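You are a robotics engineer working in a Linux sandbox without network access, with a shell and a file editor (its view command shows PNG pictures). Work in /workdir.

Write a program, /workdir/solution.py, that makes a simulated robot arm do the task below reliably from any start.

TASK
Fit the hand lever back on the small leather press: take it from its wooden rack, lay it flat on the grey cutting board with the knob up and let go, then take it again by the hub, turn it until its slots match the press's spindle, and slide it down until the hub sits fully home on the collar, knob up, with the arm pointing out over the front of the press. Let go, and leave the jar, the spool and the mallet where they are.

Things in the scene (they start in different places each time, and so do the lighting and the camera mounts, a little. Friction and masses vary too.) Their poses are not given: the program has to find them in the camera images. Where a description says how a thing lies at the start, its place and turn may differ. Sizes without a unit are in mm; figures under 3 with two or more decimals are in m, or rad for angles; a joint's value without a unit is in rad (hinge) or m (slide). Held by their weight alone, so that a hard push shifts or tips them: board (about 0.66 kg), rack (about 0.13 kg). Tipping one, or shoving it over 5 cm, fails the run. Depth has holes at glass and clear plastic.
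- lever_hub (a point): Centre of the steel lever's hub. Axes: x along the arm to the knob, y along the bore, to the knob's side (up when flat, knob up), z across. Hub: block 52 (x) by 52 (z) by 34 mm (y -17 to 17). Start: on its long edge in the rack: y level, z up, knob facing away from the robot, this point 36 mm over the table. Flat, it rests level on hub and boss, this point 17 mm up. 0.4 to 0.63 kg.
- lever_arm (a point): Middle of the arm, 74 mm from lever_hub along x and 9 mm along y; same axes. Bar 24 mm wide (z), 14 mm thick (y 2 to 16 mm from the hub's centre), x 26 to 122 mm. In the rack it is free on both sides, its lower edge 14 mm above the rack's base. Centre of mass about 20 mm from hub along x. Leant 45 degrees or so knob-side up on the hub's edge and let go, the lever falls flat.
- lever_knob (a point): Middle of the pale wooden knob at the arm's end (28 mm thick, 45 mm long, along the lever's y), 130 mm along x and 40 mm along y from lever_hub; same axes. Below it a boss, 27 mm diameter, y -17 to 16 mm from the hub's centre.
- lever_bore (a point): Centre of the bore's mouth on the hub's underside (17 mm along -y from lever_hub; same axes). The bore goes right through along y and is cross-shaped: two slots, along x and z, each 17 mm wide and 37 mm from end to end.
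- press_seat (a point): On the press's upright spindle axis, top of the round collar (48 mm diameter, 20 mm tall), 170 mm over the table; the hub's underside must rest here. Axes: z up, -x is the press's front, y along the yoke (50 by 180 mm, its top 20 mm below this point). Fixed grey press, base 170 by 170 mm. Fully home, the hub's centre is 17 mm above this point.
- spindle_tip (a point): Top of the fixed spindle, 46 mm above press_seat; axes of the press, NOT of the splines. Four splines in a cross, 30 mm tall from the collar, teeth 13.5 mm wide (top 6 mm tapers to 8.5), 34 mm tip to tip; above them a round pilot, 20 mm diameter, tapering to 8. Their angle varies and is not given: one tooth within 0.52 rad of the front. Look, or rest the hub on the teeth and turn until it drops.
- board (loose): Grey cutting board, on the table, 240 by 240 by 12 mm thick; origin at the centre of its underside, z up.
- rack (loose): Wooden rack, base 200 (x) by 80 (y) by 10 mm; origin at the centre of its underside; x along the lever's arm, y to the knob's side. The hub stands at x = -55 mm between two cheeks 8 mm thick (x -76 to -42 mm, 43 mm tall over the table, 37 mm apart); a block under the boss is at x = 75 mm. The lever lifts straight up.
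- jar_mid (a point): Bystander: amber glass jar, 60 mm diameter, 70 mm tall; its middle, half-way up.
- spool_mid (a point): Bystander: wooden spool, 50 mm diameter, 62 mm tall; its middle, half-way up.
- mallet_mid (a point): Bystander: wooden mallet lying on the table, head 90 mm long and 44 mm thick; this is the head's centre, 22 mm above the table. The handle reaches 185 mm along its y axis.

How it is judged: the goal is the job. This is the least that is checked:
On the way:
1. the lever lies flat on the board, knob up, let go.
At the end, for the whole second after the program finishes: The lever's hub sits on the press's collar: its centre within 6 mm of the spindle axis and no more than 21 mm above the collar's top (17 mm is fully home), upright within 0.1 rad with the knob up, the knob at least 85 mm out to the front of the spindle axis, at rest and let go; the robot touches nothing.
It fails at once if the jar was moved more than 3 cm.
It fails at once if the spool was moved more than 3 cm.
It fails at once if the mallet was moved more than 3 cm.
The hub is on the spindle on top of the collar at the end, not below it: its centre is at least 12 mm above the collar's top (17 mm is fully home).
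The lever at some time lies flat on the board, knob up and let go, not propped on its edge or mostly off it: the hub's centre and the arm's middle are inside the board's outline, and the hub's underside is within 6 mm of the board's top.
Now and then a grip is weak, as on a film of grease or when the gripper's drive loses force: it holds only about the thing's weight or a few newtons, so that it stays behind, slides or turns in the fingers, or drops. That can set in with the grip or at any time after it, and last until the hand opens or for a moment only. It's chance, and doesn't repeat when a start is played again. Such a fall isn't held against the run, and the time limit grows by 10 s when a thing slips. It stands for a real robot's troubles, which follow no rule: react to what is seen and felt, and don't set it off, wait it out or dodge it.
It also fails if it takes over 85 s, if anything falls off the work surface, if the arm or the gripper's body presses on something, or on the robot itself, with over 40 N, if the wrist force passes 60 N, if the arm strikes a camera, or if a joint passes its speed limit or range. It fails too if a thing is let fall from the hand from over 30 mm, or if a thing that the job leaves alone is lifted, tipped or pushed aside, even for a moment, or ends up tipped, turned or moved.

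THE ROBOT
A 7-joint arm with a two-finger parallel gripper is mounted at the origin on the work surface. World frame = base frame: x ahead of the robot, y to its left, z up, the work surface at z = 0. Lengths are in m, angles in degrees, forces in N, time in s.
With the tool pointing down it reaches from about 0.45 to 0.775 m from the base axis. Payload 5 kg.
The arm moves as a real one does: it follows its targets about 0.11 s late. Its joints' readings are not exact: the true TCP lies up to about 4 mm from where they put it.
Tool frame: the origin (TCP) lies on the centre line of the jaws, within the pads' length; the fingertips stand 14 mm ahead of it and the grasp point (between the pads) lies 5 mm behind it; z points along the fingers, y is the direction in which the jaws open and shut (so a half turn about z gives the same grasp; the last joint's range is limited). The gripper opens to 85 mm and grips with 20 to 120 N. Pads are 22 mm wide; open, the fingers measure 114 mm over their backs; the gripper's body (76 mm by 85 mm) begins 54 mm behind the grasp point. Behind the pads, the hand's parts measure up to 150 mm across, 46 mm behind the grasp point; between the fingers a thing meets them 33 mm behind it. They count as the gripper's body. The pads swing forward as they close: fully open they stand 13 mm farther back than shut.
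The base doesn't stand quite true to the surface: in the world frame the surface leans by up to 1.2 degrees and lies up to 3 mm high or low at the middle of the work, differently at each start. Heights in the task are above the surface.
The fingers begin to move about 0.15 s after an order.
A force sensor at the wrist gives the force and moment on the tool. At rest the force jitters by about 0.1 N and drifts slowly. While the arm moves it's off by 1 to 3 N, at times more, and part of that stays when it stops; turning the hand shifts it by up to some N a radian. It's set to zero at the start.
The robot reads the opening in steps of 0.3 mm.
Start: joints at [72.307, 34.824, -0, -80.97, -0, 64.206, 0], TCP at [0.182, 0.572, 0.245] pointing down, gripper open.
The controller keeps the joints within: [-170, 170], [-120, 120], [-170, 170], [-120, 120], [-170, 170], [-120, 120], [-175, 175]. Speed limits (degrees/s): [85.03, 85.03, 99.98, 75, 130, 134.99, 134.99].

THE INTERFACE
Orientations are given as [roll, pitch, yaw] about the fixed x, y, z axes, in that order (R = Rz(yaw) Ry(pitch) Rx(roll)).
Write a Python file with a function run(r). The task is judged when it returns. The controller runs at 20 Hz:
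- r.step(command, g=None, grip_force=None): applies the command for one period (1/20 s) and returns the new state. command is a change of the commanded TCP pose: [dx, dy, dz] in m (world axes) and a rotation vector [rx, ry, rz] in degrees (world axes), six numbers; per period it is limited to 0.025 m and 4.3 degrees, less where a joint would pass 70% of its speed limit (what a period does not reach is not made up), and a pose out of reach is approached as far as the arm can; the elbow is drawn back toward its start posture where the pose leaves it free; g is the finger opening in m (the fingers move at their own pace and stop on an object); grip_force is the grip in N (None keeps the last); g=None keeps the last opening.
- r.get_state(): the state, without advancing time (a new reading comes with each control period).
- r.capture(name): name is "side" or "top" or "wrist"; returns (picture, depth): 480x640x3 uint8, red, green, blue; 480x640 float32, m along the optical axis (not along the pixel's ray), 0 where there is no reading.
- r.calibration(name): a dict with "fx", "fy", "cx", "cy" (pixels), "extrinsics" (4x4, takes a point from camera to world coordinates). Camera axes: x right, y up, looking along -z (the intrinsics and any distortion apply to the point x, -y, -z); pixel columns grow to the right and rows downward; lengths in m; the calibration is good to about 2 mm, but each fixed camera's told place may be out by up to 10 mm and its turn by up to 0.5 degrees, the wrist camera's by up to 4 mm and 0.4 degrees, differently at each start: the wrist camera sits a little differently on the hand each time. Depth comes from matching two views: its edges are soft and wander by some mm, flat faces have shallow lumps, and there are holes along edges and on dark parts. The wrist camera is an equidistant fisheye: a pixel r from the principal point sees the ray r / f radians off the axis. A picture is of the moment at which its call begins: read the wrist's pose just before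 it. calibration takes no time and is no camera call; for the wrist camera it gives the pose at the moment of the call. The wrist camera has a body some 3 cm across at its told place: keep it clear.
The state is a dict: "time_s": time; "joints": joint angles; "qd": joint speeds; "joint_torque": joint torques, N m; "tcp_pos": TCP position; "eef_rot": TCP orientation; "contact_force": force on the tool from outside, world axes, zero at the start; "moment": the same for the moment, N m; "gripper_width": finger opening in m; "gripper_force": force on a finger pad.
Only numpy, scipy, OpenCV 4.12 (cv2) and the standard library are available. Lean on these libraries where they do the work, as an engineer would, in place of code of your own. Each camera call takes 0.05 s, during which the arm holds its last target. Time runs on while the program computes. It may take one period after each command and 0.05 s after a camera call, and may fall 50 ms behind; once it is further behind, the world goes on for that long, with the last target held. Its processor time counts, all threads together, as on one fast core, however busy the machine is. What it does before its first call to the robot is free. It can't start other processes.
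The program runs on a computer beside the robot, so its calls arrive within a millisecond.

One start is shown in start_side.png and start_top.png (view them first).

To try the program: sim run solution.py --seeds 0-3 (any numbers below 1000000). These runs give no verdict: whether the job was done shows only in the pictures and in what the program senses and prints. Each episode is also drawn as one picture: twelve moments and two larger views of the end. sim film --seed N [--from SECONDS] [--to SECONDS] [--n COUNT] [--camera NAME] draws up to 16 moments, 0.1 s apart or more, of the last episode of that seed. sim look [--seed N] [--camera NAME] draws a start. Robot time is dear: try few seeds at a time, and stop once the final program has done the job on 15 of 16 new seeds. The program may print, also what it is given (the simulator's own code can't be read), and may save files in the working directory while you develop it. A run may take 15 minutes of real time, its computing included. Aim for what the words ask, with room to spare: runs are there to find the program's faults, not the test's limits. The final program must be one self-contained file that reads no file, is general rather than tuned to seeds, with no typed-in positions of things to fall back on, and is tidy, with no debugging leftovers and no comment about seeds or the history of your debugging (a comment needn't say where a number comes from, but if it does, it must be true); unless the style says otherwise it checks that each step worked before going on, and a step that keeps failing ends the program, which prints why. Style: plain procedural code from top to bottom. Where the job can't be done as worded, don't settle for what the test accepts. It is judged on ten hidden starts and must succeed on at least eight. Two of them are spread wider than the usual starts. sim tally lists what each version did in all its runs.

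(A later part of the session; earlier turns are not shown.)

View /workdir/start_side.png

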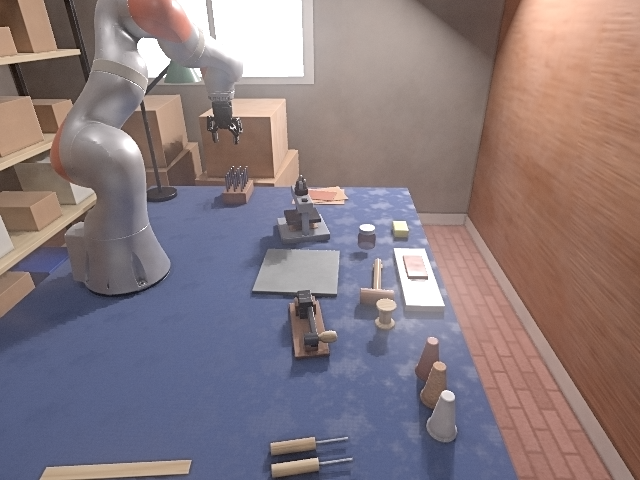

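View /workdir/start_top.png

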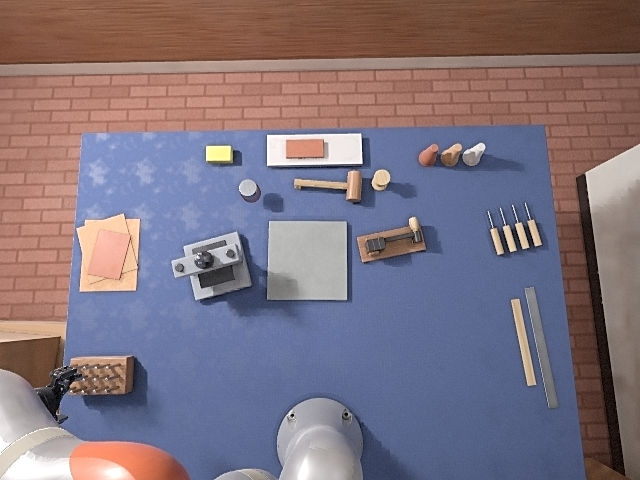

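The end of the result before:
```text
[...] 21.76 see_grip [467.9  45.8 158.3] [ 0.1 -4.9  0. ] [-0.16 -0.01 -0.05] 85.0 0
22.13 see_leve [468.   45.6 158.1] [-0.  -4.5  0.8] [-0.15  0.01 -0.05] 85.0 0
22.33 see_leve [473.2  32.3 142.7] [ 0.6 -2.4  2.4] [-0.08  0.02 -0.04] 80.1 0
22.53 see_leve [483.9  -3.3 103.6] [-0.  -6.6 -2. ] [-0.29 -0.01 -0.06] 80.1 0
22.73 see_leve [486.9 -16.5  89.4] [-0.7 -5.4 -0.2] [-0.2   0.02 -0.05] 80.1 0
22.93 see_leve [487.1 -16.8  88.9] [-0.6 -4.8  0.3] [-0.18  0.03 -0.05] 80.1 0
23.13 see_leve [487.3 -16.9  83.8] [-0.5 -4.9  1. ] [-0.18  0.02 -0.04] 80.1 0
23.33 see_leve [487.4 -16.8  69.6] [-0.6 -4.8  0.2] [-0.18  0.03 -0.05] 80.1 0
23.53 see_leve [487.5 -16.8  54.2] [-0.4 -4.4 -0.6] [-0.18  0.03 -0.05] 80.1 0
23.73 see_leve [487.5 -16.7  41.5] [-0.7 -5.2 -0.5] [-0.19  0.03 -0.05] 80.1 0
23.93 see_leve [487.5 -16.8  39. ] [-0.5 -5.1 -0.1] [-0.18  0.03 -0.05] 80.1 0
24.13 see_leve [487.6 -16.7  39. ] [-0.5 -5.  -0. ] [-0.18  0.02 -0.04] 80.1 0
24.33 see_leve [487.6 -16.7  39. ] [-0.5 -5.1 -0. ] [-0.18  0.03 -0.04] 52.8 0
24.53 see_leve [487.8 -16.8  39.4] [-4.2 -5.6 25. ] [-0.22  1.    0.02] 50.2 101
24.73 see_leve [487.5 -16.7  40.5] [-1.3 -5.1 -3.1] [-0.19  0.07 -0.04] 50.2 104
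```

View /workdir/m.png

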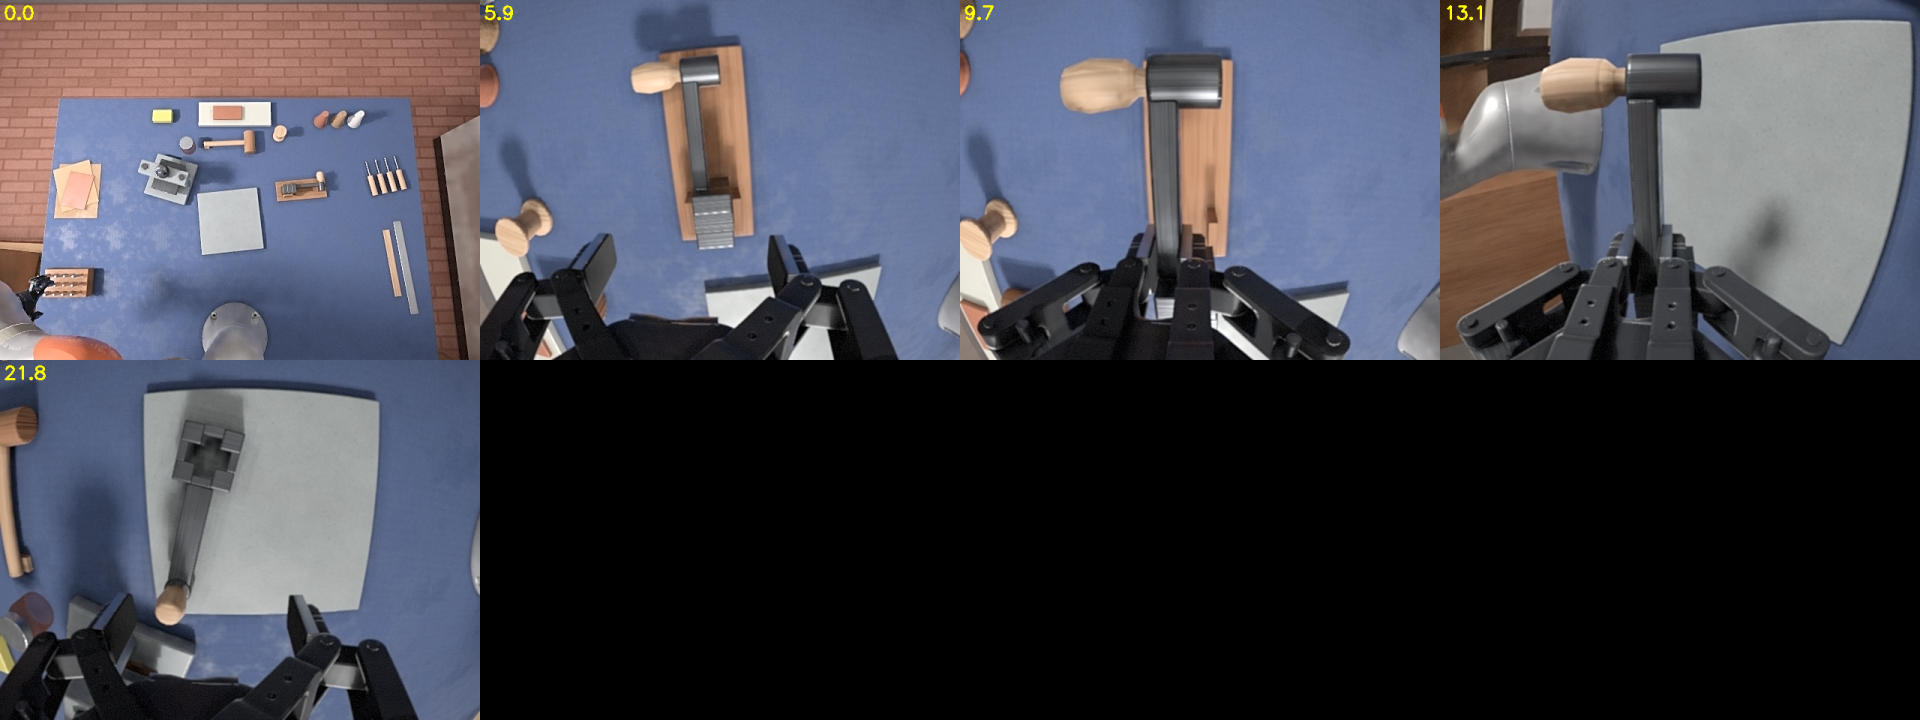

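```bash
cd /workdir; cat > ed.py <<'E'
import re
def sub(s,a,b):
    assert s.count(a)==1,(s.count(a),a); return s.replace(a,b)
def fn(s,name,new):
    m=re.search(r'^def %s\(.*?(?=^\S(?<!\)))'%name,s[:]+'\nX',re.S|re.M)
    i=s.index('def %s('%name); j=s.find('\n\n\n',i); j=len(s) if j<0 else j+3
    return s[:i]+(new.strip('\n')+'\n\n\n' if new else '')+s[j:]
E
cat > e1.py <<'E'
from ed import *
s=open('solution.py').read()
s=sub(s,'import itertools\n','import itertools\nfrom types import SimpleNamespace\n')
s=sub(s,'= 100, 20','= 80, 20')
s=fn(s,'match_lever','')
s=fn(s,'fit_shape','''
def fit_shape(shape, P, guesses, reach=0.014):
    """Fit a shape to the points within reach of each guess: the best (points on it, pose)."""
    def nudge(v):
        return shift(*v[:3]) @ turn("xyz", 1000 * v[3:])

    P = P[norm(P - guesses[0][:3, 3], axis=1) < 0.18]
    fits = []
    for pose in guesses:
        for band in (reach, 0.006, 0.003):
            local = apply(inv(pose), P)
            local = local[shape(local) < band]
            if len(local) < 50:
                break
            local = local[::len(local) // 800 + 1]
            step = least_squares(lambda v: shape(apply(nudge(v), local)), np.zeros(6), loss="soft_l1",
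                                 f_scale=band / 6, x_scale=0.005, ftol=1e-3, max_nfev=15).x
            pose = pose @ inv(nudge(step))
        fits.append((np.sum(abs(shape(apply(inv(pose), P))) < 0.0015), pose))
    return max(fits, key=lambda fit: fit[0])
''')
s=fn(s,'best_lever_fit','')
s=fn(s,'height_map','')
s=fn(s,'rasterise','''
def cells_of(P, corner=MAP_CORNER):
    return np.round((P[:, :2] - corner) / CELL).astype(int)


def rasterise(P, corner=MAP_CORNER, shape=MAP_SHAPE):
    """The highest point in each cell; -1 where there is none."""
    cell = cells_of(P, corner)
    inside = ((cell >= 0) & (cell < shape)).all(axis=1)
    heights = np.full(shape, -1, np.float32)
    np.maximum.at(heights, tuple(cell[inside].T), P[inside, 2].astype(np.float32))
    return heights
''')
s=fn(s,'survey','''
def survey(r):
    """The layout as the top camera shows it: (scene, rough pose of the lever)."""
    P = point_cloud(r, "top")
    table = find_table(P)
    heights = rasterise(apply(inv(table), P[height(table, P) < OVER_PRESS]))
    heights = np.maximum(np.where(heights > -1, heights, ndimage.grey_closing(heights, 3)), 0)
    slab = np.float32(BOARD_TOP * (abs(cv2.medianBlur(heights, 5) - 0.013) < 0.007))
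    board = match_outline("board", slab, BOARD_POINTS, 0, range(-45, 45, 3))
    press = match_outline("press", heights * (heights > 0.11), YOKE_POINTS, SEAT_HEIGHT, range(-90, 90, 3))
    lever = match_outline("lever", heights, LEVER_POINTS, RACKED_HUB_HEIGHT, range(0, 360, 10))
    heights[ndimage.maximum_filter(rasterise(apply(lever, LEVER_POINTS)), 13) > -1] = 0
    scene = SimpleNamespace(table=table, board=table @ board, press=table @ press, seat=None,
                            clutter=ndimage.maximum_filter(heights, 5))
    return scene, table @ lever


def align_scene(scene, P, rough):
    """Correct the top camera's errors by the wrist camera's view of the table and the lever."""
    table = find_table(P)
    middle = apply(rough, LEVER_MIDDLE)
    lift = shift(z=height(scene.table, middle) - height(table, middle))
    raised = P[height(table, P) > ABOVE_BOARD]
    guesses = [lift @ rough @ shift(y=aside) for aside in (0, -0.015, 0.015)]
    lever = fit_shape(lever_shape, raised, guesses, 0.02)[1]
    if not is_whole_lever(raised, lever, 0.6):
        raise RuntimeError("the wrist camera does not show the lever in its rack")
    correction = shift(*(apply(lever, LEVER_MIDDLE) - middle)[:2]) @ lift
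    scene.table, scene.board, scene.press = correction @ [scene.table, scene.board, scene.press]
    return lever


def measure_board_height(scene, P):
    local = apply(inv(scene.board), P) - BOARD_TOP * UP
    top = local[(abs(local) < [0.1, 0.1, 0.012]).all(axis=1), 2]
    if len(top) > 1000:
        scene.board = scene.board @ shift(z=np.median(top))
''')
s=sub(s,'def match_outline(heights, points, yaws):','def match_outline(name, heights, points, elevation, yaws):')
s=sub(s,'over a height map: (misfit, its pose in the table\'s frame).','over a height map; returns its best pose in the table\'s frame.')
s=sub(s,'''    """
    middle = np.r_[(points.min(axis=0) + points.max(axis=0))[:2] / 2, 0]''','''    """
    middle = np.r_[(points.min(axis=0) + points.max(axis=0))[:2] / 2, -elevation]''')
s=sub(s,'''        level = (weight * relief).sum()
        relief -= level
''','''        relief -= (weight * relief).sum()
''')
s=sub(s,'''        mean = cv2.filter2D(heights, -1, weight)
        misfit = 1 + (cv2.filter2D(heights ** 2, -1, weight) - mean ** 2
                      - 2 * cv2.filter2D(heights, -1, weight * relief)) / (weight * relief ** 2).sum()
''','''        variance = cv2.filter2D(heights ** 2, -1, weight) - cv2.filter2D(heights, -1, weight) ** 2
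        covariance = cv2.filter2D(heights, -1, weight * relief)
        misfit = 1 + (variance - 2 * covariance) / (weight * relief ** 2).sum()
''')
s=sub(s,'''        place = shift(*(MAP_CORNER + CELL * np.array(cell)), mean[cell] - level)
        matches.append((misfit[cell], place @ turned))
    return min(matches, key=lambda match: match[0])
''','''        matches.append((misfit[cell], shift(*(MAP_CORNER + CELL * np.array(cell))) @ turned))
    misfit, pose = min(matches, key=lambda match: match[0])
    if misfit > 0.7:
        raise RuntimeError(f"the top camera does not show the {name}")
    return pose
''')
s=sub(s,'SEAT_HEIGHT, SPINDLE_HEIGHT = ','ABOVE_BOARD = 0.021                      # points higher than this are neither table nor board\nRACKED_HUB_HEIGHT = 0.036\nSEAT_HEIGHT, SPINDLE_HEIGHT = ')
s=fn(s,'is_whole_lever','')
s=fn(s,'see_lever','''
def is_whole_lever(P, lever, share):
    """Whether points cover this share of the upper side of the hub, the arm and the knob's end."""
    seen = rasterise(P[abs(lever_shape(apply(inv(lever), P))) < 0.0025])
    model = apply(lever, LEVER_POINTS)
    covered = ndimage.maximum_filter(seen, 3) > rasterise(model) - 0.004
    part = np.digitize(LEVER_POINTS[:, 0], [0.03, 0.11])
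    footprints = [rasterise(model[part == k]) > -1 for k in range(3)]
    return all(covered[cells].sum() > share * cells.sum() for cells in footprints)


def see_lever(scene, P, expected):
    """The lever's pose: where it is expected, or else wherever something new lies. None if unseen."""
    P = P[height(scene.table, P) > ABOVE_BOARD]
    if scene.seat is not None:
        P = P[spindle_shape(apply(inv(scene.seat), P)) > 0.002]
    lever = fit_shape(lever_shape, P, [expected])[1]
    if is_whole_lever(P, lever, 0.8):
        return lever
    local = apply(inv(scene.table), P)
    is_new = local[:, 2] > 0.006 + ndimage.map_coordinates(scene.clutter, cells_of(local).T, order=0, cval=9)
    blobs = ndimage.label(ndimage.maximum_filter(rasterise(local[is_new]), 3) > -1)[0]
    blob_of = blobs[tuple(cells_of(local[is_new]).T)]
    for label in np.argsort(-np.bincount(blob_of))[:2]:
        blob = P[is_new][blob_of == label]
        if len(blob) < 300:
            break
        centre = blob.mean(axis=0)
        axis = np.linalg.svd(blob - centre, full_matrices=False)[2][0]
        centre += axis * np.percentile((blob - centre) @ axis, [2, 98]).mean()
        guesses = [shift(*centre - 0.01 * UP) @ turn("ZYX", [heading(x), angle_between(x, UP) - 90, roll])
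                   @ shift(*-LEVER_MIDDLE) @ shift(y=-0.012)
                   for x in (axis, -axis) for roll in range(0, 360, 60)]
        lever = fit_shape(lever_shape, blob[::len(blob) // 400 + 1], guesses, 0.04)[1]
        lever = fit_shape(lever_shape, P, [lever], 0.006)[1]
        if is_whole_lever(P, lever, 0.5):
            return lever
    return None
''')
s=fn(s,'see_grip','''
def see_grip(r, scene, P, grip):
    """The tool's pose in the frame of the lever it holds; fails if that is no longer `grip`."""
    tool = tool_pose(r)
    guesses = [tool @ turn("y", swing) @ inv(grip) for swing in (0, -30, 30)]
    count, lever = fit_shape(lever_shape, P[height(scene.table, P) > ABOVE_BOARD], guesses)
    if count < 250:
        raise RuntimeError("the lever is not seen in the hand")
    seen = inv(lever) @ tool
    slid, swung = pose_gap(grip, seen)
    if slid > 0.011 or swung > 10:
        raise RuntimeError(f"the lever moved in the fingers ({1000 * slid:.0f} mm, {swung:.0f} degrees)")
    return seen
''')
s=sub(s,'''max((fit_shape(spindle_shape, apply(press, local), guess) for guess in guesses),
                      key=lambda fit: fit[0])''','fit_shape(spindle_shape, apply(press, local), guesses)')
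s=sub(s,'def move(r, goal, speed=0.35, max_force=25):','def move(r, goal, speed=0.35, turn_rate=72, max_force=25):')
s=sub(s,'angle / 72','angle / turn_rate')
s=fn(s,'rise','''
def rise(r, scene, level, speed=0.25):
    """Go straight up, if the TCP is lower than this over the table."""
    tool = tool_pose(r)
    climb = level - height(scene.table, tool[:3, 3])
    if climb > 0.005:
        move(r, shift(*climb * scene.table[:3, 2]) @ tool, speed)
''')
s=fn(s,'travel','''
def travel(r, scene, goal):
    """Go to a tool pose, over the top of the press if the way leads close by it."""
    way = np.array([from_polar(c)[:2, 3] for c in np.linspace(to_polar(tool_pose(r)), to_polar(goal), 15)])
    if norm(way - scene.press[:2, 3], axis=1).min() < NEAR_PRESS:
        rise(r, scene, OVER_PRESS)
        climb = OVER_PRESS - height(scene.table, goal[:3, 3])
        if climb > 0.015:
            move(r, shift(z=climb) @ goal, 0.45)
    move(r, goal)
''')
s=sub(s,'\nMAP_CORNER =','NEAR_PRESS = 0.23                        # closer to its axis, the hand or the lever could meet it\n\nMAP_CORNER =')
s=fn(s,'lower','''
def give_way(force):
    """The sideways step that relieves a sideways force."""
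    side = force * [1, 1, 0]
    return side / max(norm(side), 1) * np.clip(0.00003 * (norm(side) - 2.5), 0, 0.0005)


def lower(r, up, distance, speed, push, at_rest):
    """Go down, giving way sideways; True if stopped by a force of `push`."""
    for _ in range(int(np.ceil(distance / (speed * DT)))):
        force = wrist_force(r) - at_rest
        if force @ up > push:
            r.step(np.r_[up * speed * LAG, 0, 0, 0])
            return True
        r.step(np.r_[give_way(force) - up * speed * DT, 0, 0, 0])
        check_not_dropped(r)
    return False
''')
s=sub(s,'DT = 0.05\n','DT, LAG = 0.05, 0.11\n')
s=sub(s,'def board_room(','''def upright_release(grip):
    """Where the open hand ends up, in the frame of the lever it has laid flat: astride its arm."""
    return shift(grip[0, 3] - 0.012, 0.009) @ hub_grip(flip_of(grip))


def board_room(''')
s=sub(s,'def possible_grips(','''def flip_of(grip):
    return 180 if grip[0, 0] > 0 else 0


def possible_grips(''')
s=sub(s,'def plan_place(board, press, grip):','def plan_place(scene, grip):')
s=sub(s,'    offsets = np.linspace(-0.06','    board, press = scene.board, scene.press\n    offsets = np.linspace(-0.06')
s=sub(s,'''    laying, retaking = places @ release_attitude(grip) @ grip, places @ hub_grip()
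''','')
s=sub(s,'in (laying, retaking):','in (places @ release_attitude(grip) @ grip, places @ upright_release(grip), places @ hub_grip()):')
s=s[:s.index('# ---------------------------------------------------------------- the steps')]+'''def is_home(seat, lever):
    hub = inv(seat) @ lever
    return (norm(hub[:2, 3]) < 0.006 and abs(hub[2, 3] - HUB_HALF[1]) < 0.0035
            and angle_between(hub[:3, 1], UP) < 4 and abs(heading(hub[:3, 0])) < 25)


# ---------------------------------------------------------------- the steps

def look_from_above(r, scene, lever, level, flip=0):
    """Bring the wrist camera over where the lever should be; returns what it sees."""
    along = turn("z", heading(lever[:3, 0]) + 180 + flip)
    view = to_polar(shift(*apply(lever, LEVER_MIDDLE)[:2]) @ along @ TOOL_DOWN @ shift(-0.035))
    view[0], view[3] = np.clip(view[0], 0.43, 0.72), np.clip(view[3], -160, 160)
    view = from_polar(view)
    if norm(view[:2, 3] - scene.press[:2, 3]) < 0.19:
        level = OVER_PRESS + 0.06
    wait(r, DT, 0.085)
    travel(r, scene, shift(z=level - height(scene.table, view[:3, 3])) @ view)
    return point_cloud(r, "wrist")


def find_lever(r, scene, expected):
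    """Look for the lever, from higher up and from other sides if need be: (pose, points seen)."""
    for level, flip in ((0.15, 0), (0.3, 0), (0.3, 90), (0.3, -90)):
        P = look_from_above(r, scene, expected, level, flip)
        lever = see_lever(scene, P, expected)
        if lever is not None:
            measure_board_height(scene, P)
            return lever, P
    raise RuntimeError("the lever is nowhere to be seen")


def take(r, scene, lever, grip, thickness):
    """Grip the lever and lift it; returns the grip as the camera then sees it."""
    tool = lever @ grip
    wait(r, DT, thickness + 0.028, LIGHT_GRIP)
    if norm((tool - tool_pose(r))[:2, 3]) > 0.11 or pose_gap(tool, tool_pose(r))[1] > 30:
        travel(r, scene, shift(z=0.06) @ tool @ shift(z=-0.05))
    travel(r, scene, tool @ shift(z=-0.05))
    move(r, tool, 0.08, max_force=12)
    at_rest = wrist_force(r)
    for opening in thickness + np.linspace(0.012, -0.006, 14):
        r.step(np.r_[give_way(wrist_force(r) - at_rest), 0, 0, 0], opening)
    opening = set_fingers(r, 0)
    if abs(opening - thickness) > 0.005:
        set_fingers(r, thickness + 0.028)
        raise RuntimeError(f"the fingers closed to {1000 * opening:.0f} mm, not {1000 * thickness:.0f}")
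    # The pads swing forward as they tighten, so the hand starts upward at the same time.
    scene.holding = True
    for grip_force in np.linspace(LIGHT_GRIP, FIRM_GRIP, 7):
        r.step(np.r_[give_way(wrist_force(r) - at_rest) + 0.0004 * UP, 0, 0, 0], 0, grip_force)
    rise(r, scene, max(OVER_CLUTTER, height(scene.table, tool[:3, 3]) + 0.07), 0.12)
    return see_grip(r, scene, point_cloud(r, "wrist"), grip)


def let_go(r, scene):
    scene.holding = False
    set_fingers(r, min(r.get_state()["gripper_width"] + 0.026, 0.085), LIGHT_GRIP)


def lay_on_board(r, scene, place, grip):
    """Set the lever down. If it is leant, it slides down the lower finger as the hand rights itself."""
    up = scene.table[:3, 2]
    attitude = release_attitude(grip)
    travel(r, scene, shift(*0.075 * up) @ place @ attitude @ grip)
    P = point_cloud(r, "wrist")
    grip = see_grip(r, scene, P, grip)
    measure_board_height(scene, P)
    place = place @ shift(y=BOARD_TOP + HUB_HALF[1] - height(scene.board, place[:3, 3]))
    move(r, shift(*0.008 * up) @ place @ attitude @ grip, 0.1, max_force=10)
    if not lower(r, up, 0.02, 0.01, 4, wrist_force(r)):
        raise RuntimeError("the board was not felt under the lever")
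    let_go(r, scene)
    move(r, place @ upright_release(grip), 0.05, 35)
    rise(r, scene, OVER_CLUTTER)


def fit_on_spindle(r, scene, grip):
    """Match the slots to the splines, lower the hub until it is felt on the collar, and let go."""
    rise(r, scene, OVER_PRESS)
    move(r, scene.press @ shift(-0.065, 0, 0.09) @ turn("z", 180) @ KNOB_UP @ grip)
    P = point_cloud(r, "wrist")
    grip = see_grip(r, scene, P, grip)
    seat = scene.seat = see_spindle(P, scene.press)
    up = seat[:3, 2]
    home = seat @ SEATED
    move(r, shift(*(SPINDLE_HEIGHT + 0.014) * up) @ home @ grip, 0.15)
    grip = see_grip(r, scene, point_cloud(r, "wrist"), grip)
    move(r, shift(*(SPINDLE_HEIGHT + 0.002) * up) @ home @ grip, 0.06)

    def gap():
        return height(seat, (tool_pose(r) @ inv(grip))[:3, 3]) - HUB_HALF[1]

    at_rest = wrist_force(r)
    for twist in (0, 10, -10, 20, -20):
        if twist:
            hub = tool_pose(r) @ inv(grip)
            hub[:3, :3] = (home @ turn("y", twist))[:3, :3]
            move(r, shift(*0.004 * up) @ hub @ grip)
        for stop, speed in ((0.034, 0.02), (0.022, 0.012), (0.005, 0.02), (-0.006, 0.008)):
            if lower(r, up, gap() - stop - LAG * speed, speed, 12, at_rest):
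                break
        if gap() < 0.018:
            let_go(r, scene)
            rise(r, scene, OVER_PRESS + 0.02)
            return
    raise RuntimeError(f"the hub stuck {1000 * gap():.0f} mm above the collar")


def free_hand(r, scene, grip):
    """After a failure, put the lever on the board, however it hangs, and get clear of it.

    Returns where the lever was last held.
    """
    wait(r, 0.4)
    if scene.holding:
        try:
            check_not_dropped(r)
            rise(r, scene, OVER_CLUTTER + 0.03)
            travel(r, scene, plan_place(scene, grip)[1] @ shift(y=0.13) @ upright_release(grip))
            at_rest = wrist_force(r)
            for grip_force, speed, push in ((FIRM_GRIP, 0.03, 3), (LIGHT_GRIP, 0.02, 14)):
                wait(r, DT, 0, grip_force)
                drop = height(scene.board, tool_pose(r)[:3, 3]) - BOARD_TOP - 0.016
                lower(r, scene.table[:3, 2], drop, speed, push, at_rest)
        except RuntimeError:
            if r.get_state()["gripper_width"] > EMPTY_HAND:
                raise
    last_held = tool_pose(r) @ inv(grip)
    let_go(r, scene)
    rise(r, scene, OVER_CLUTTER)
    return last_held


def choose_grip(scene, lever, grips):
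    """Of the first few grips, the one with most room at both ends: (grip, thickness, place)."""
    plans = []
    for grip, thickness in grips[:2]:
        room, place = plan_place(scene, grip)
        plans.append((min(room, joint_room((lever @ grip)[None])[0] / 20), grip, thickness, place))
    if not plans:
        raise RuntimeError("the lever lies where the hand cannot take it")
    return max(plans, key=lambda plan: plan[0])[1:]


def do_job(r):
    scene, rough = survey(r)
    grip, thickness, place = choose_grip(scene, rough, possible_grips(rough))
    P = look_from_above(r, scene, rough, 0.15, flip_of(grip))
    lever = align_scene(scene, P, rough)
    grips = [(grip, thickness)]
    has_lain_flat = False

    # Each round takes the lever once and ends by looking where it really is.
    for _ in range(MAX_ROUNDS):
        by_hub = [(g, t) for g, t in grips if g[0, 3] < HUB_HALF[0] and not flip_of(g)]
        to_press = has_lain_flat and by_hub
        grip, thickness, place = (*by_hub[0], None) if to_press else choose_grip(scene, lever, grips)
        try:
            held = take(r, scene, lever, grip, thickness)
            if to_press:
                fit_on_spindle(r, scene, held)
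                place = scene.seat @ SEATED
            else:
                lay_on_board(r, scene, place, held)
        except RuntimeError as error:
            print(f"Recovering: {error}")
            place = free_hand(r, scene, grip)

        lever, P = find_lever(r, scene, place)
        if scene.seat is not None and is_home(scene.seat, lever):
            return
        has_lain_flat = has_lain_flat or lies_on_board(scene.board, lever)
        grips = list(free_grips(P, lever))
    raise RuntimeError(f"the lever is still not on the press after taking it {MAX_ROUNDS} times")


def run(r):
    try:
        do_job(r)
        print("Done: the lever is home on the press.")
    except RuntimeError as error:
        print(f"Stopped: {error}.")
'''
s=sub(s,'MAX_FAILURES = 5','MAX_ROUNDS = 6')
s=sub(s,'TOOL_DOWN = turn','SEATED = shift(z=HUB_HALF[1]) @ KNOB_UP\nTOOL_DOWN = turn')
s=sub(s,'["gripper_width"] < 0.008','["gripper_width"] <= EMPTY_HAND')
s=sub(s,'OVER_CLUTTER = ','EMPTY_HAND = 0.008                       # an opening below any thickness of the lever\nOVER_CLUTTER = ')
s=sub(s,'clutter=ndimage.maximum_filter(heights, 5))','clutter=ndimage.maximum_filter(heights, 5), holding=False)')
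open('solution.py','w').write(s)
E
python3 e1.py && sed -i "s/^_TRACE=.*/_TRACE='align_scene see_lever see_grip see_spindle choose_grip lay_on_board fit_on_spindle free_hand'/" wrap.py && cat solution.py wrap.py > dev.py && sim run dev.py --seeds 0; python3 show.py 36579261 15 60 3
```

View /workdir/m.png

```text
seed 0: ran (40.56 s, 2.86 s of it while the program computed)
  peaks (forces smoothed over 0.04 s; joint_speed as a share of its limit): {'wrist_N': 11.25, 'joint_speed': 0.5}
  printed:
    1.6 choose_grip [45.0, 9.0, 3.0, 180.0, 0.0, 0.0] 0.014 [472.6, -35.5, 36.8, 90.2, -0.7, 86.0]
    6.2 align_scene [545.5, -212.7, 42.0, -1.1, 0.5, -85.0]
    6.2 choose_grip [45.0, 9.0, 3.0, 180.0, 0.0, 0.0] 0.014 [466.3, -38.5, 38.2, 90.2, -0.7, 86.0]
    11.0 see_grip [44.5, 9.6, 5.5, -178.5, 6.7, -0.3]
    14.3 see_grip [44.3, 9.7, 5.4, -178.5, 6.5, -0.6]
    20.0 lay_on_board None
    23.2 see_lever [462.7, -32.7, 36.8, 89.4, -0.2, 89.0]
    28.3 see_grip [13.1, 3.1, 0.8, -90.0, -0.0, 179.7]
    31.1 see_grip [13.0, 3.2, 0.8, -89.9, -0.1, 179.9]
    31.3 see_spindle [592.3, 251.0, 180.9, -0.8, -0.1, -176.2]
    32.4 see_grip [13.0, 3.2, 0.7, -90.1, -0.0, 179.9]
    38.3 fit_on_spindle None
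    39.2 see_lever [591.7, 250.3, 198.1, 89.0, 0.4, -178.0]
    Done: the lever is home on the press.
    log 36579261
seed 0 drawn, picture: /workdir/pics/film_15_0.png
1 run
15.09 see_grip [450.6   6.5  85.8] [-1.5  0.7 -5.3] [ 0.25 -1.76 -0.03] 12.1 79
15.24 see_grip [450.5   6.6  73.2] [-0.6  0.5 -6.7] [ 0.25 -1.84 -0.03] 12.1 79
15.39 see_grip [450.4   6.7  67.8] [-0.9 -0.2 -5.8] [ 0.25 -1.81 -0.02] 12.1 79
15.54 see_grip [450.4   6.7  67.3] [-1.   0.1 -5.3] [ 0.24 -1.77 -0.02] 12.1 79
15.69 see_grip [450.5   6.7  66.7] [-0.8 -0.  -5.4] [ 0.25 -1.76 -0.02] 12.1 79
15.84 see_grip [450.5   6.7  65.2] [-0.8  0.3 -5.4] [ 0.24 -1.77 -0.02] 12.1 79
15.99 see_grip [450.4   6.7  63.7] [-1.1  0.2 -5.2] [ 0.24 -1.77 -0.03] 12.1 79
16.14 see_grip [450.5   6.7  62.2] [-0.8  0.2 -5.4] [ 0.25 -1.76 -0.02] 12.1 79
16.29 see_grip [450.4   6.7  60.7] [-0.9 -0.  -5.3] [ 0.24 -1.76 -0.02] 12.1 79
16.44 see_grip [450.5   6.7  59.2] [-1.3 -0.1 -5.4] [ 0.24 -1.76 -0.02] 12.1 79
16.59 see_grip [450.4   6.8  57.9] [-0.3  1.1  1.5] [ 0.14 -0.67 -0.18] 12.1 79
16.74 see_grip [450.4   6.8  58. ] [-1.3 -0.1 -0.4] [ 0.02 -0.86  0.01] 12.1 79
16.89 see_grip [450.4   6.8  58. ] [ 0.   0.1 -2.5] [ 0.12 -1.37 -0.01] 25.3 1
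17.04 see_grip [450.4   6.7  58. ] [-1.  -0.1 -3.3] [ 0.12 -1.38 -0.01] 38.2 1
17.19 see_grip [450.5   6.8  57.9] [-0.8  0.1 -3.3] [ 0.12 -1.36 -0.02] 38.2 1
17.34 see_grip [450.8   6.8  57.5] [-0.7 -0.3 -4.4] [ 0.1  -1.37  0.02] 38.2 1
17.49 see_grip [452.3   6.6  56.6] [-0.7  0.1 -4. ] [ 0.06 -1.24  0.01] 38.2 1
17.64 see_grip [454.3   6.6  55.6] [ 0.   0.9 -3.4] [ 0.12 -1.15 -0.03] 38.2 1
17.79 see_grip [456.2   6.4  54.5] [-1.1 -0.2  0.6] [ 0.04 -0.62 -0.01] 38.2 0
17.94 see_grip [458.1   6.3  53.5] [-0.9  0.6  0.7] [ 0.03 -0.55 -0.01] 38.2 0
18.09 see_grip [460.    6.2  52.3] [-1.2 -0.   0.5] [ 0.03 -0.46 -0.01] 38.2 0
18.24 see_grip [461.8   6.   51.3] [-2.9 -0.6  2.1] [0.03 0.1  0.01] 38.2 1
18.39 see_grip [463.7   5.9  50.1] [-1.9  0.3  2.9] [0.02 0.14 0.01] 38.2 1
18.54 see_grip [465.6   5.8  48.9] [-2.4  0.1  2.3] [0.02 0.16 0.01] 38.2 1
18.69 see_grip [467.5   5.7  47.8] [-2.2  0.3  1.3] [0.02 0.21 0.02] 38.2 1
18.84 see_grip [468.8   5.6  47. ] [-2.8  0.5  1. ] [0.   0.28 0.01] 38.2 1
18.99 see_grip [469.3   5.5  46.8] [-1.7 -0.4  0.9] [-0.06  0.24  0.02] 38.2 1
19.14 see_grip [469.3   5.6  46.8] [-1.9 -0.1  1.1] [0.   0.3  0.02] 38.2 1
19.29 see_grip [469.3   5.5  50.4] [-1.1 -0.1 -2.4] [-0.01  0.04  0.  ] 38.2 0
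19.44 see_grip [469.4   5.2  71.8] [-1.   0.6 -1.7] [-0.02  0.02  0.  ] 38.2 0
19.59 see_grip [469.7   4.8 105.3] [-0.5  0.6  0.1] [-0.01  0.01  0.  ] 38.2 0
19.74 see_grip [470.    4.4 131.9] [-1.2 -0.   2.5] [-0.01  0.02 -0.  ] 38.2 0
19.89 see_grip [469.8   4.4 139.4] [-0.9 -0.   0.5] [-0.01  0.02  0.  ] 38.2 0
20.04 see_grip [469.7   4.4 139.7] [-0.7  0.1  0.1] [-0.02  0.02  0.  ] 38.2 0
20.19 see_grip [469.7   4.5 139.8] [-0.6 -0.1  0.3] [-0.02  0.02  0.01] 43.9 0
20.34 see_grip [469.8   5.7 140.3] [-0.3 -0.3 -0.2] [-0.03  0.02  0.01] 65.7 0
20.49 see_grip [470.1   8.4 141.3] [-0.8 -0.  -0.1] [-0.01 -0.01  0.  ] 84.7 0
20.64 see_grip [470.4  11.3 142.5] [ 0.7 -0.7 -0.3] [-0.02 -0.02 -0.  ] 85.0 0
20.79 see_grip [470.7  14.3 143.7] [ 0.5 -0.9 -0. ] [-0.03 -0.02 -0.01] 85.0 0
20.94 see_grip [471.   17.2 144.9] [ 0.5 -1.6 -0.1] [-0.03 -0.05 -0.01] 85.0 0
21.09 see_grip [471.3  20.2 146.1] [ 2.3 -1.  -0.1] [-0.05 -0.05 -0.02] 85.0 0
21.24 see_grip [471.5  23.3 147.4] [ 2.7 -1.5  0.3] [-0.06 -0.06 -0.02] 85.0 0
21.39 see_grip [471.7  26.2 148.5] [ 1.6 -1.3 -0.3] [-0.07 -0.07 -0.02] 85.0 0
21.54 see_grip [471.9  29.2 149.7] [ 1.2 -1.9  0.5] [-0.09 -0.07 -0.03] 85.0 0
21.69 see_grip [472.2  32.2 150.9] [ 1.6 -2.5  0.3] [-0.1  -0.07 -0.03] 85.0 0
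21.84 see_grip [472.3  35.2 152.1] [ 3.  -2.9  0.6] [-0.11 -0.07 -0.03] 85.0 0
21.99 see_grip [472.5  38.2 153.3] [ 1.7 -3.9  0.6] [-0.13 -0.06 -0.04] 85.0 0
22.14 see_grip [472.6  41.2 154.5] [ 2.1 -3.7 -0.2] [-0.15 -0.06 -0.04] 85.0 0
22.29 see_grip [472.7  44.2 155.7] [ 1.1 -4.1 -0. ] [-0.15 -0.05 -0.04] 85.0 0
22.44 see_grip [472.8  47.2 156.9] [ 0.5 -4.2 -0.2] [-0.16 -0.03 -0.05] 85.0 0
22.59 see_grip [472.9  50.3 158.1] [-0.3 -4.8  0.7] [-0.17 -0.01 -0.05] 85.0 0
22.74 see_grip [472.9  53.2 159.2] [-0.2 -4.9  0.9] [-0.17 -0.01 -0.05] 85.0 0
22.89 see_grip [473.   55.6 160.2] [ 0.1 -4.1 -0. ] [-0.17  0.01 -0.06] 85.0 0
23.04 see_grip [473.   56.2 160.5] [-0.4 -5.2  0.1] [-0.18  0.01 -0.05] 85.0 0
23.36 see_leve [473.   56.2 160.5] [-0.3 -5.1  0.1] [-0.18  0.02 -0.04] 85.0 0
23.51 see_leve [473.   55.2 159.4] [-0.4 -3.   1.1] [-0.09  0.01 -0.05] 80.4 0
23.66 see_leve [472.2  41.2 146.6] [-1.  -3.3  1.1] [-0.08 -0.   -0.05] 80.1 0
23.81 see_leve [468.6  11.3 119. ] [ 1.3 -5.3 -0.9] [-0.2   0.01 -0.05] 80.1 0
23.96 see_leve [463.8 -13.7  95.7] [ 0.4 -7.5 -2. ] [-0.29  0.05 -0.05] 80.1 0
24.11 see_leve [462.3 -20.5  89.2] [-0.1 -5.2 -0.5] [-0.21  0.02 -0.05] 80.1 0
24.26 see_leve [462.3 -20.9  88.9] [-0.  -5.1 -0. ] [-0.18  0.02 -0.05] 80.1 0
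24.41 see_leve [462.4 -20.8  87.6] [-0.2 -5.1  0.9] [-0.18  0.02 -0.05] 80.1 0
24.56 see_leve [462.5 -20.8  80.5] [-0.3 -5.   1.1] [-0.18  0.02 -0.05] 80.1 0
24.71 see_leve [462.6 -20.8  69.4] [-0.8 -5.2  0.1] [-0.18  0.02 -0.05] 80.1 0
24.86 see_leve [462.7 -20.7  57.9] [ 0.2 -4.9 -0. ] [-0.18  0.01 -0.04] 80.1 0
25.01 see_leve [462.8 -20.7  46.7] [-0.6 -5.7 -0.5] [-0.18  0.02 -0.05] 80.1 0
25.16 see_leve [462.8 -20.7  40. ] [-0.3 -5.4 -0.5] [-0.18  0.02 -0.05] 80.1 0
25.31 see_leve [462.8 -20.7  38.8] [-0.2 -5.1  0.1] [-0.18  0.02 -0.05] 80.1 0
25.46 see_leve [462.9 -20.7  38.9] [-0.4 -4.9 -0.1] [-0.18  0.02 -0.05] 80.1 0
25.61 see_leve [462.9 -20.7  38.8] [-0.2 -5.   0. ] [-0.18  0.02 -0.05] 67.4 0
25.76 see_leve [462.9 -20.7  38.8] [-0.2 -5.  -0. ] [-0.18  0.02 -0.05] 58.5 0
25.91 see_leve [462.9 -20.7  38.8] [-0.3 -5.   0.1] [-0.18  0.02 -0.05] 54.2 0
26.06 see_leve [462.8 -20.7  38.9] [-1.8 -5.2  7.6] [-0.19  0.54  0.01] 51.7 20
26.21 see_leve [462.9 -20.6  38.9] [-1.7 -5.1  7.4] [-0.19  0.55  0.01] 51.7 20
26.36 see_leve [462.8 -20.7  38.9] [-1.7 -5.1  7.4] [-0.19  0.55  0.  ] 51.7 20
26.51 see_leve [462.9 -20.6  39.1] [ 0.1 -4.6 -3. ] [-0.1   0.05 -0.04] 51.4 32
26.66 see_leve [462.7 -20.7  39.9] [-0.3 -4.7 -5.3] [-0.2   0.04 -0.05] 50.8 65
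26.81 see_leve [462.7 -20.6  41.1] [-0.4 -5.2 -5.5] [-0.2   0.04 -0.05] 50.5 86
26.96 see_leve [462.7 -20.7  43.3] [-0.4 -5.5 -6.6] [-0.22  0.04 -0.05] 50.5 86
27.11 see_leve [462.7 -20.8  54. ] [ 0.6 -4.6 -6.5] [-0.2   0.03 -0.05] 50.5 86
27.26 see_leve [462.8 -21.1  70.8] [ 0.2 -4.9 -5.9] [-0.19  0.02 -0.05] 50.5 86
27.41 see_leve [462.9 -21.2  88.3] [-0.4 -5.2 -5.7] [-0.19  0.03 -0.05] 50.5 86
27.56 see_leve [462.9 -21.5 105.7] [-0.2 -4.9 -5.9] [-0.19  0.03 -0.05] 50.5 86
27.71 see_leve [463.  -21.7 123. ] [-0.6 -4.8 -4.9] [-0.2   0.03 -0.05] 50.5 86
27.86 see_leve [463.1 -21.9 136.3] [-0.3 -5.2 -3.9] [-0.19  0.03 -0.05] 50.5 86
28.01 see_leve [463. -22. 140.] [-0.2 -5.1 -5.3] [-0.19  0.03 -0.04] 50.5 86
28.35 fit_on_s [462.9 -22.  140.2] [-0.3 -4.9 -5.8] [-0.18  0.03 -0.05] 50.5 86
28.50 fit_on_s [462.8 -22.  143.8] [-0.9 -5.4 -8.3] [-0.19  0.04 -0.05] 50.5 86
28.65 fit_on_s [462.9 -22.3 165.2] [ 0.1 -5.  -6.8] [-0.19  0.02 -0.05] 50.5 86
28.80 fit_on_s [463.2 -22.7 198.8] [-0.3 -5.7 -4.9] [-0.2   0.02 -0.04] 50.5 86
28.95 fit_on_s [463.3 -23.1 233.5] [-0.2 -4.  -5. ] [-0.2   0.03 -0.05] 50.5 86
29.10 fit_on_s [463.5 -23.5 264.7] [ 0.8 -4.4 -2.4] [-0.19  0.02 -0.05] 50.5 86
29.25 fit_on_s [463.5 -23.8 278.1] [-0.5 -5.1 -4.1] [-0.19  0.03 -0.05] 50.5 86
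29.40 fit_on_s [463.3 -23.8 279.3] [-0.2 -5.  -5.5] [-0.19  0.03 -0.05] 50.5 86
29.55 fit_on_s [463.9 -22.7 279.3] [-1.3 -6.4 -5.9] [-0.35  0.12 -0.06] 50.5 86
29.70 fit_on_s [472.   -8.1 279.2] [-0.5 -7.7 -6.7] [-0.43  0.12 -0.07] 50.5 86
29.85 fit_on_s [488.   25.3 278.8] [ 1.1 -4.3 -6.7] [-0.23 -0.02 -0.05] 50.5 86
30.00 fit_on_s [502.7  64.5 278.3] [ 1.1 -4.7 -7.1] [-0.22 -0.05 -0.05] 50.5 87
30.15 fit_on_s [514.2 106.4 277.9] [ 0.3 -5.  -4.9] [-0.2  -0.07 -0.05] 50.5 87
30.30 fit_on_s [522.2 150.2 277.4] [ 3.2 -4.3 -6.1] [-0.19 -0.1  -0.04] 50.5 87
30.45 fit_on_s [526.3 195.9 277. ] [ 2.  -4.2 -6.2] [-0.17 -0.11 -0.04] 50.5 87
30.60 fit_on_s [526.5 241.6 276.5] [ 2.3 -1.5 -5.8] [ 0.07 -0.11 -0.03] 50.5 87
30.75 fit_on_s [524.6 269.7 276.3] [ 0.7  0.9 -5.7] [ 0.16 -0.05 -0.02] 50.5 87
30.90 fit_on_s [524.2 274.2 276.2] [ 2.  -2.8 -5.4] [-0.1  -0.09 -0.03] 50.5 87
31.36 see_spin [524.4 274.3 276.2] [ 1.5 -2.8 -5.3] [-0.11 -0.05 -0.04] 50.5 87
31.51 see_spin [528.7 272.7 275.1] [-0.1 -2.  -4.4] [-0.06  0.05 -0.04] 50.5 87
31.66 see_spin [543.3 266.8 271.2] [ 2.1 -1.7 -5.4] [-0.1  -0.07 -0.03] 50.5 87
31.81 see_spin [561.3 258.7 266.1] [ 2.9 -2.2 -5.3] [-0.12 -0.13 -0.03] 50.5 87
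31.96 see_spin [575.3 251.9 262.2] [ 3.  -2.3 -6.1] [-0.16 -0.22 -0.02] 50.5 87
32.11 see_spin [579.2 249.9 261.1] [ 2.3 -2.  -5.6] [-0.11 -0.12 -0.02] 50.5 87
32.48 see_grip [579.4 249.9 261.1] [ 2.  -1.9 -5.2] [-0.1  -0.09 -0.03] 50.5 87
32.62 see_grip [579.4 249.8 260.4] [ 2.  -2.  -4.8] [-0.09 -0.09 -0.02] 50.5 87
32.77 see_grip [579.5 249.9 256. ] [ 2.2 -1.9 -4.7] [-0.08 -0.1  -0.02] 50.5 87
32.92 see_grip [579.4 249.9 250.6] [ 1.9 -2.  -6. ] [-0.09 -0.09 -0.02] 50.5 87
33.08 see_grip [579.4 249.9 249.1] [ 2.1 -1.9 -5.4] [-0.08 -0.09 -0.02] 50.5 87
33.23 see_grip [579.4 249.9 249. ] [ 2.2 -1.9 -4.9] [-0.08 -0.09 -0.02] 50.5 87
33.38 see_grip [579.4 249.9 246.9] [ 1.9 -2.  -5.1] [-0.08 -0.1  -0.02] 50.5 87
33.52 see_grip [579.4 249.9 243.9] [ 1.8 -1.9 -5.3] [-0.08 -0.1  -0.03] 50.5 87
33.67 see_grip [579.4 250.  241. ] [ 2.3 -1.9 -5.2] [-0.08 -0.1  -0.02] 50.5 87
33.83 see_grip [579.4 250.  238. ] [ 2.5 -2.1 -5.2] [-0.08 -0.11 -0.03] 50.5 87
33.98 see_grip [579.4 250.  235.8] [ 2.  -2.1 -5.4] [-0.09 -0.1  -0.02] 50.5 87
34.12 see_grip [579.4 250.1 234. ] [ 2.1 -1.9 -5.3] [-0.08 -0.09 -0.02] 50.5 87
34.27 see_grip [579.4 250.1 232.2] [ 2.1 -2.1 -5.4] [-0.08 -0.1  -0.02] 50.5 87
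34.42 see_grip [579.4 250.1 230.4] [ 2.  -2.2 -5.5] [-0.09 -0.1  -0.03] 50.5 87
34.58 see_grip [579.3 250.2 228.6] [ 1.9 -2.2 -5.4] [-0.09 -0.1  -0.02] 50.5 87
34.73 see_grip [579.3 250.2 226.8] [ 2.2 -1.9 -5.2] [-0.08 -0.1  -0.02] 50.5 87
34.88 see_grip [579.3 250.2 225. ] [ 1.9 -1.5 -5.1] [-0.09 -0.1  -0.02] 50.5 87
35.02 see_grip [579.3 250.2 223.2] [ 2.2 -1.9 -5.8] [-0.08 -0.1  -0.03] 50.5 87
35.17 see_grip [579.4 250.2 221. ] [ 2.2 -2.2 -5.3] [-0.08 -0.1  -0.03] 50.5 87
35.33 see_grip [579.4 250.3 218. ] [ 2.  -2.1 -5.2] [-0.08 -0.09 -0.02] 50.5 87
35.48 see_grip [579.3 250.3 215. ] [ 1.6 -2.  -5.4] [-0.09 -0.1  -0.03] 50.5 87
35.62 see_grip [579.3 250.3 212. ] [ 2.2 -2.1 -5.2] [-0.09 -0.1  -0.02] 50.5 87
35.77 see_grip [579.3 250.4 209. ] [ 2.4 -2.  -5.6] [-0.12 -0.09 -0.03] 50.5 87
35.92 see_grip [579.3 250.4 206.7] [ 1.9 -2.2 -5.3] [-0.13 -0.09 -0.02] 50.5 87
36.08 see_grip [579.3 250.3 205.4] [ 2.1 -2.2 -5.2] [-0.15 -0.1  -0.02] 50.5 87
36.23 see_grip [579.3 250.4 204.2] [ 2.1 -2.4 -5.4] [-0.17 -0.11 -0.02] 50.5 87
36.38 see_grip [579.3 250.4 203. ] [ 2.  -2.4 -5.3] [-0.18 -0.1  -0.02] 50.5 87
36.52 see_grip [579.3 250.4 201.8] [ 2.4 -2.6 -5.4] [-0.2  -0.1  -0.03] 50.5 87
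36.67 see_grip [579.3 250.5 200.6] [ 1.5 -2.9 -2.1] [-0.21 -0.07 -0.02] 50.5 87
36.83 see_grip [579.5 250.5 200.5] [ 0.7 -4.   3.9] [-0.3  -0.01  0.01] 50.5 88
36.98 see_grip [579.4 250.4 200.5] [ 2.1 -1.8  0.3] [-0.08 -0.07 -0.02] 56.3 0
37.12 see_grip [579.4 250.6 200.5] [ 2.  -1.9  0.2] [-0.08 -0.07 -0.03] 76.1 0
37.27 see_grip [579.4 250.6 200.6] [ 2.  -2.   0.1] [-0.08 -0.07 -0.03] 76.6 0
37.42 see_grip [579.4 250.6 200.8] [ 2.2 -2.  -0.6] [-0.08 -0.07 -0.02] 76.6 0
37.58 see_grip [579.3 250.4 208.7] [ 2.1 -2.4 -2.6] [-0.08 -0.06 -0.02] 76.6 0
37.73 see_grip [579.5 250.1 235.5] [ 2.4 -2.4 -0.2] [-0.09 -0.07 -0.02] 76.6 0
37.88 see_grip [579.8 249.7 269.1] [ 1.9 -1.6  1.4] [-0.09 -0.06 -0.02] 76.6 0
38.02 see_grip [579.8 249.4 295.1] [ 1.5 -1.5  2.6] [-0.08 -0.07 -0.02] 76.6 0
38.17 see_grip [579.7 249.3 302.4] [ 1.9 -2.2  0.6] [-0.09 -0.07 -0.03] 76.6 0
38.33 see_grip [579.7 249.2 302.8] [ 2.2 -2.1  0. ] [-0.09 -0.08 -0.02] 76.6 0
38.48 see_grip [578.2 249.1 303.3] [ 3.7 -2.1 -0.9] [-0.09 -0.16 -0.02] 82.1 0
38.62 see_grip [560.9 248.7 311.6] [ 4. -2. -2.] [-0.07 -0.18 -0.03] 85.0 0
38.77 see_grip [525.2 247.  329.4] [ 1.8 -1.3  1.1] [-0.07  0.01 -0.02] 85.0 0
38.92 see_grip [501.8 245.1 341.1] [ 0.4 -2.4  1.5] [-0.08  0.04 -0.02] 85.0 0
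39.08 see_grip [497.7 244.5 342.9] [ 1.9 -1.8  0. ] [-0.07 -0.05 -0.03] 85.0 0
```

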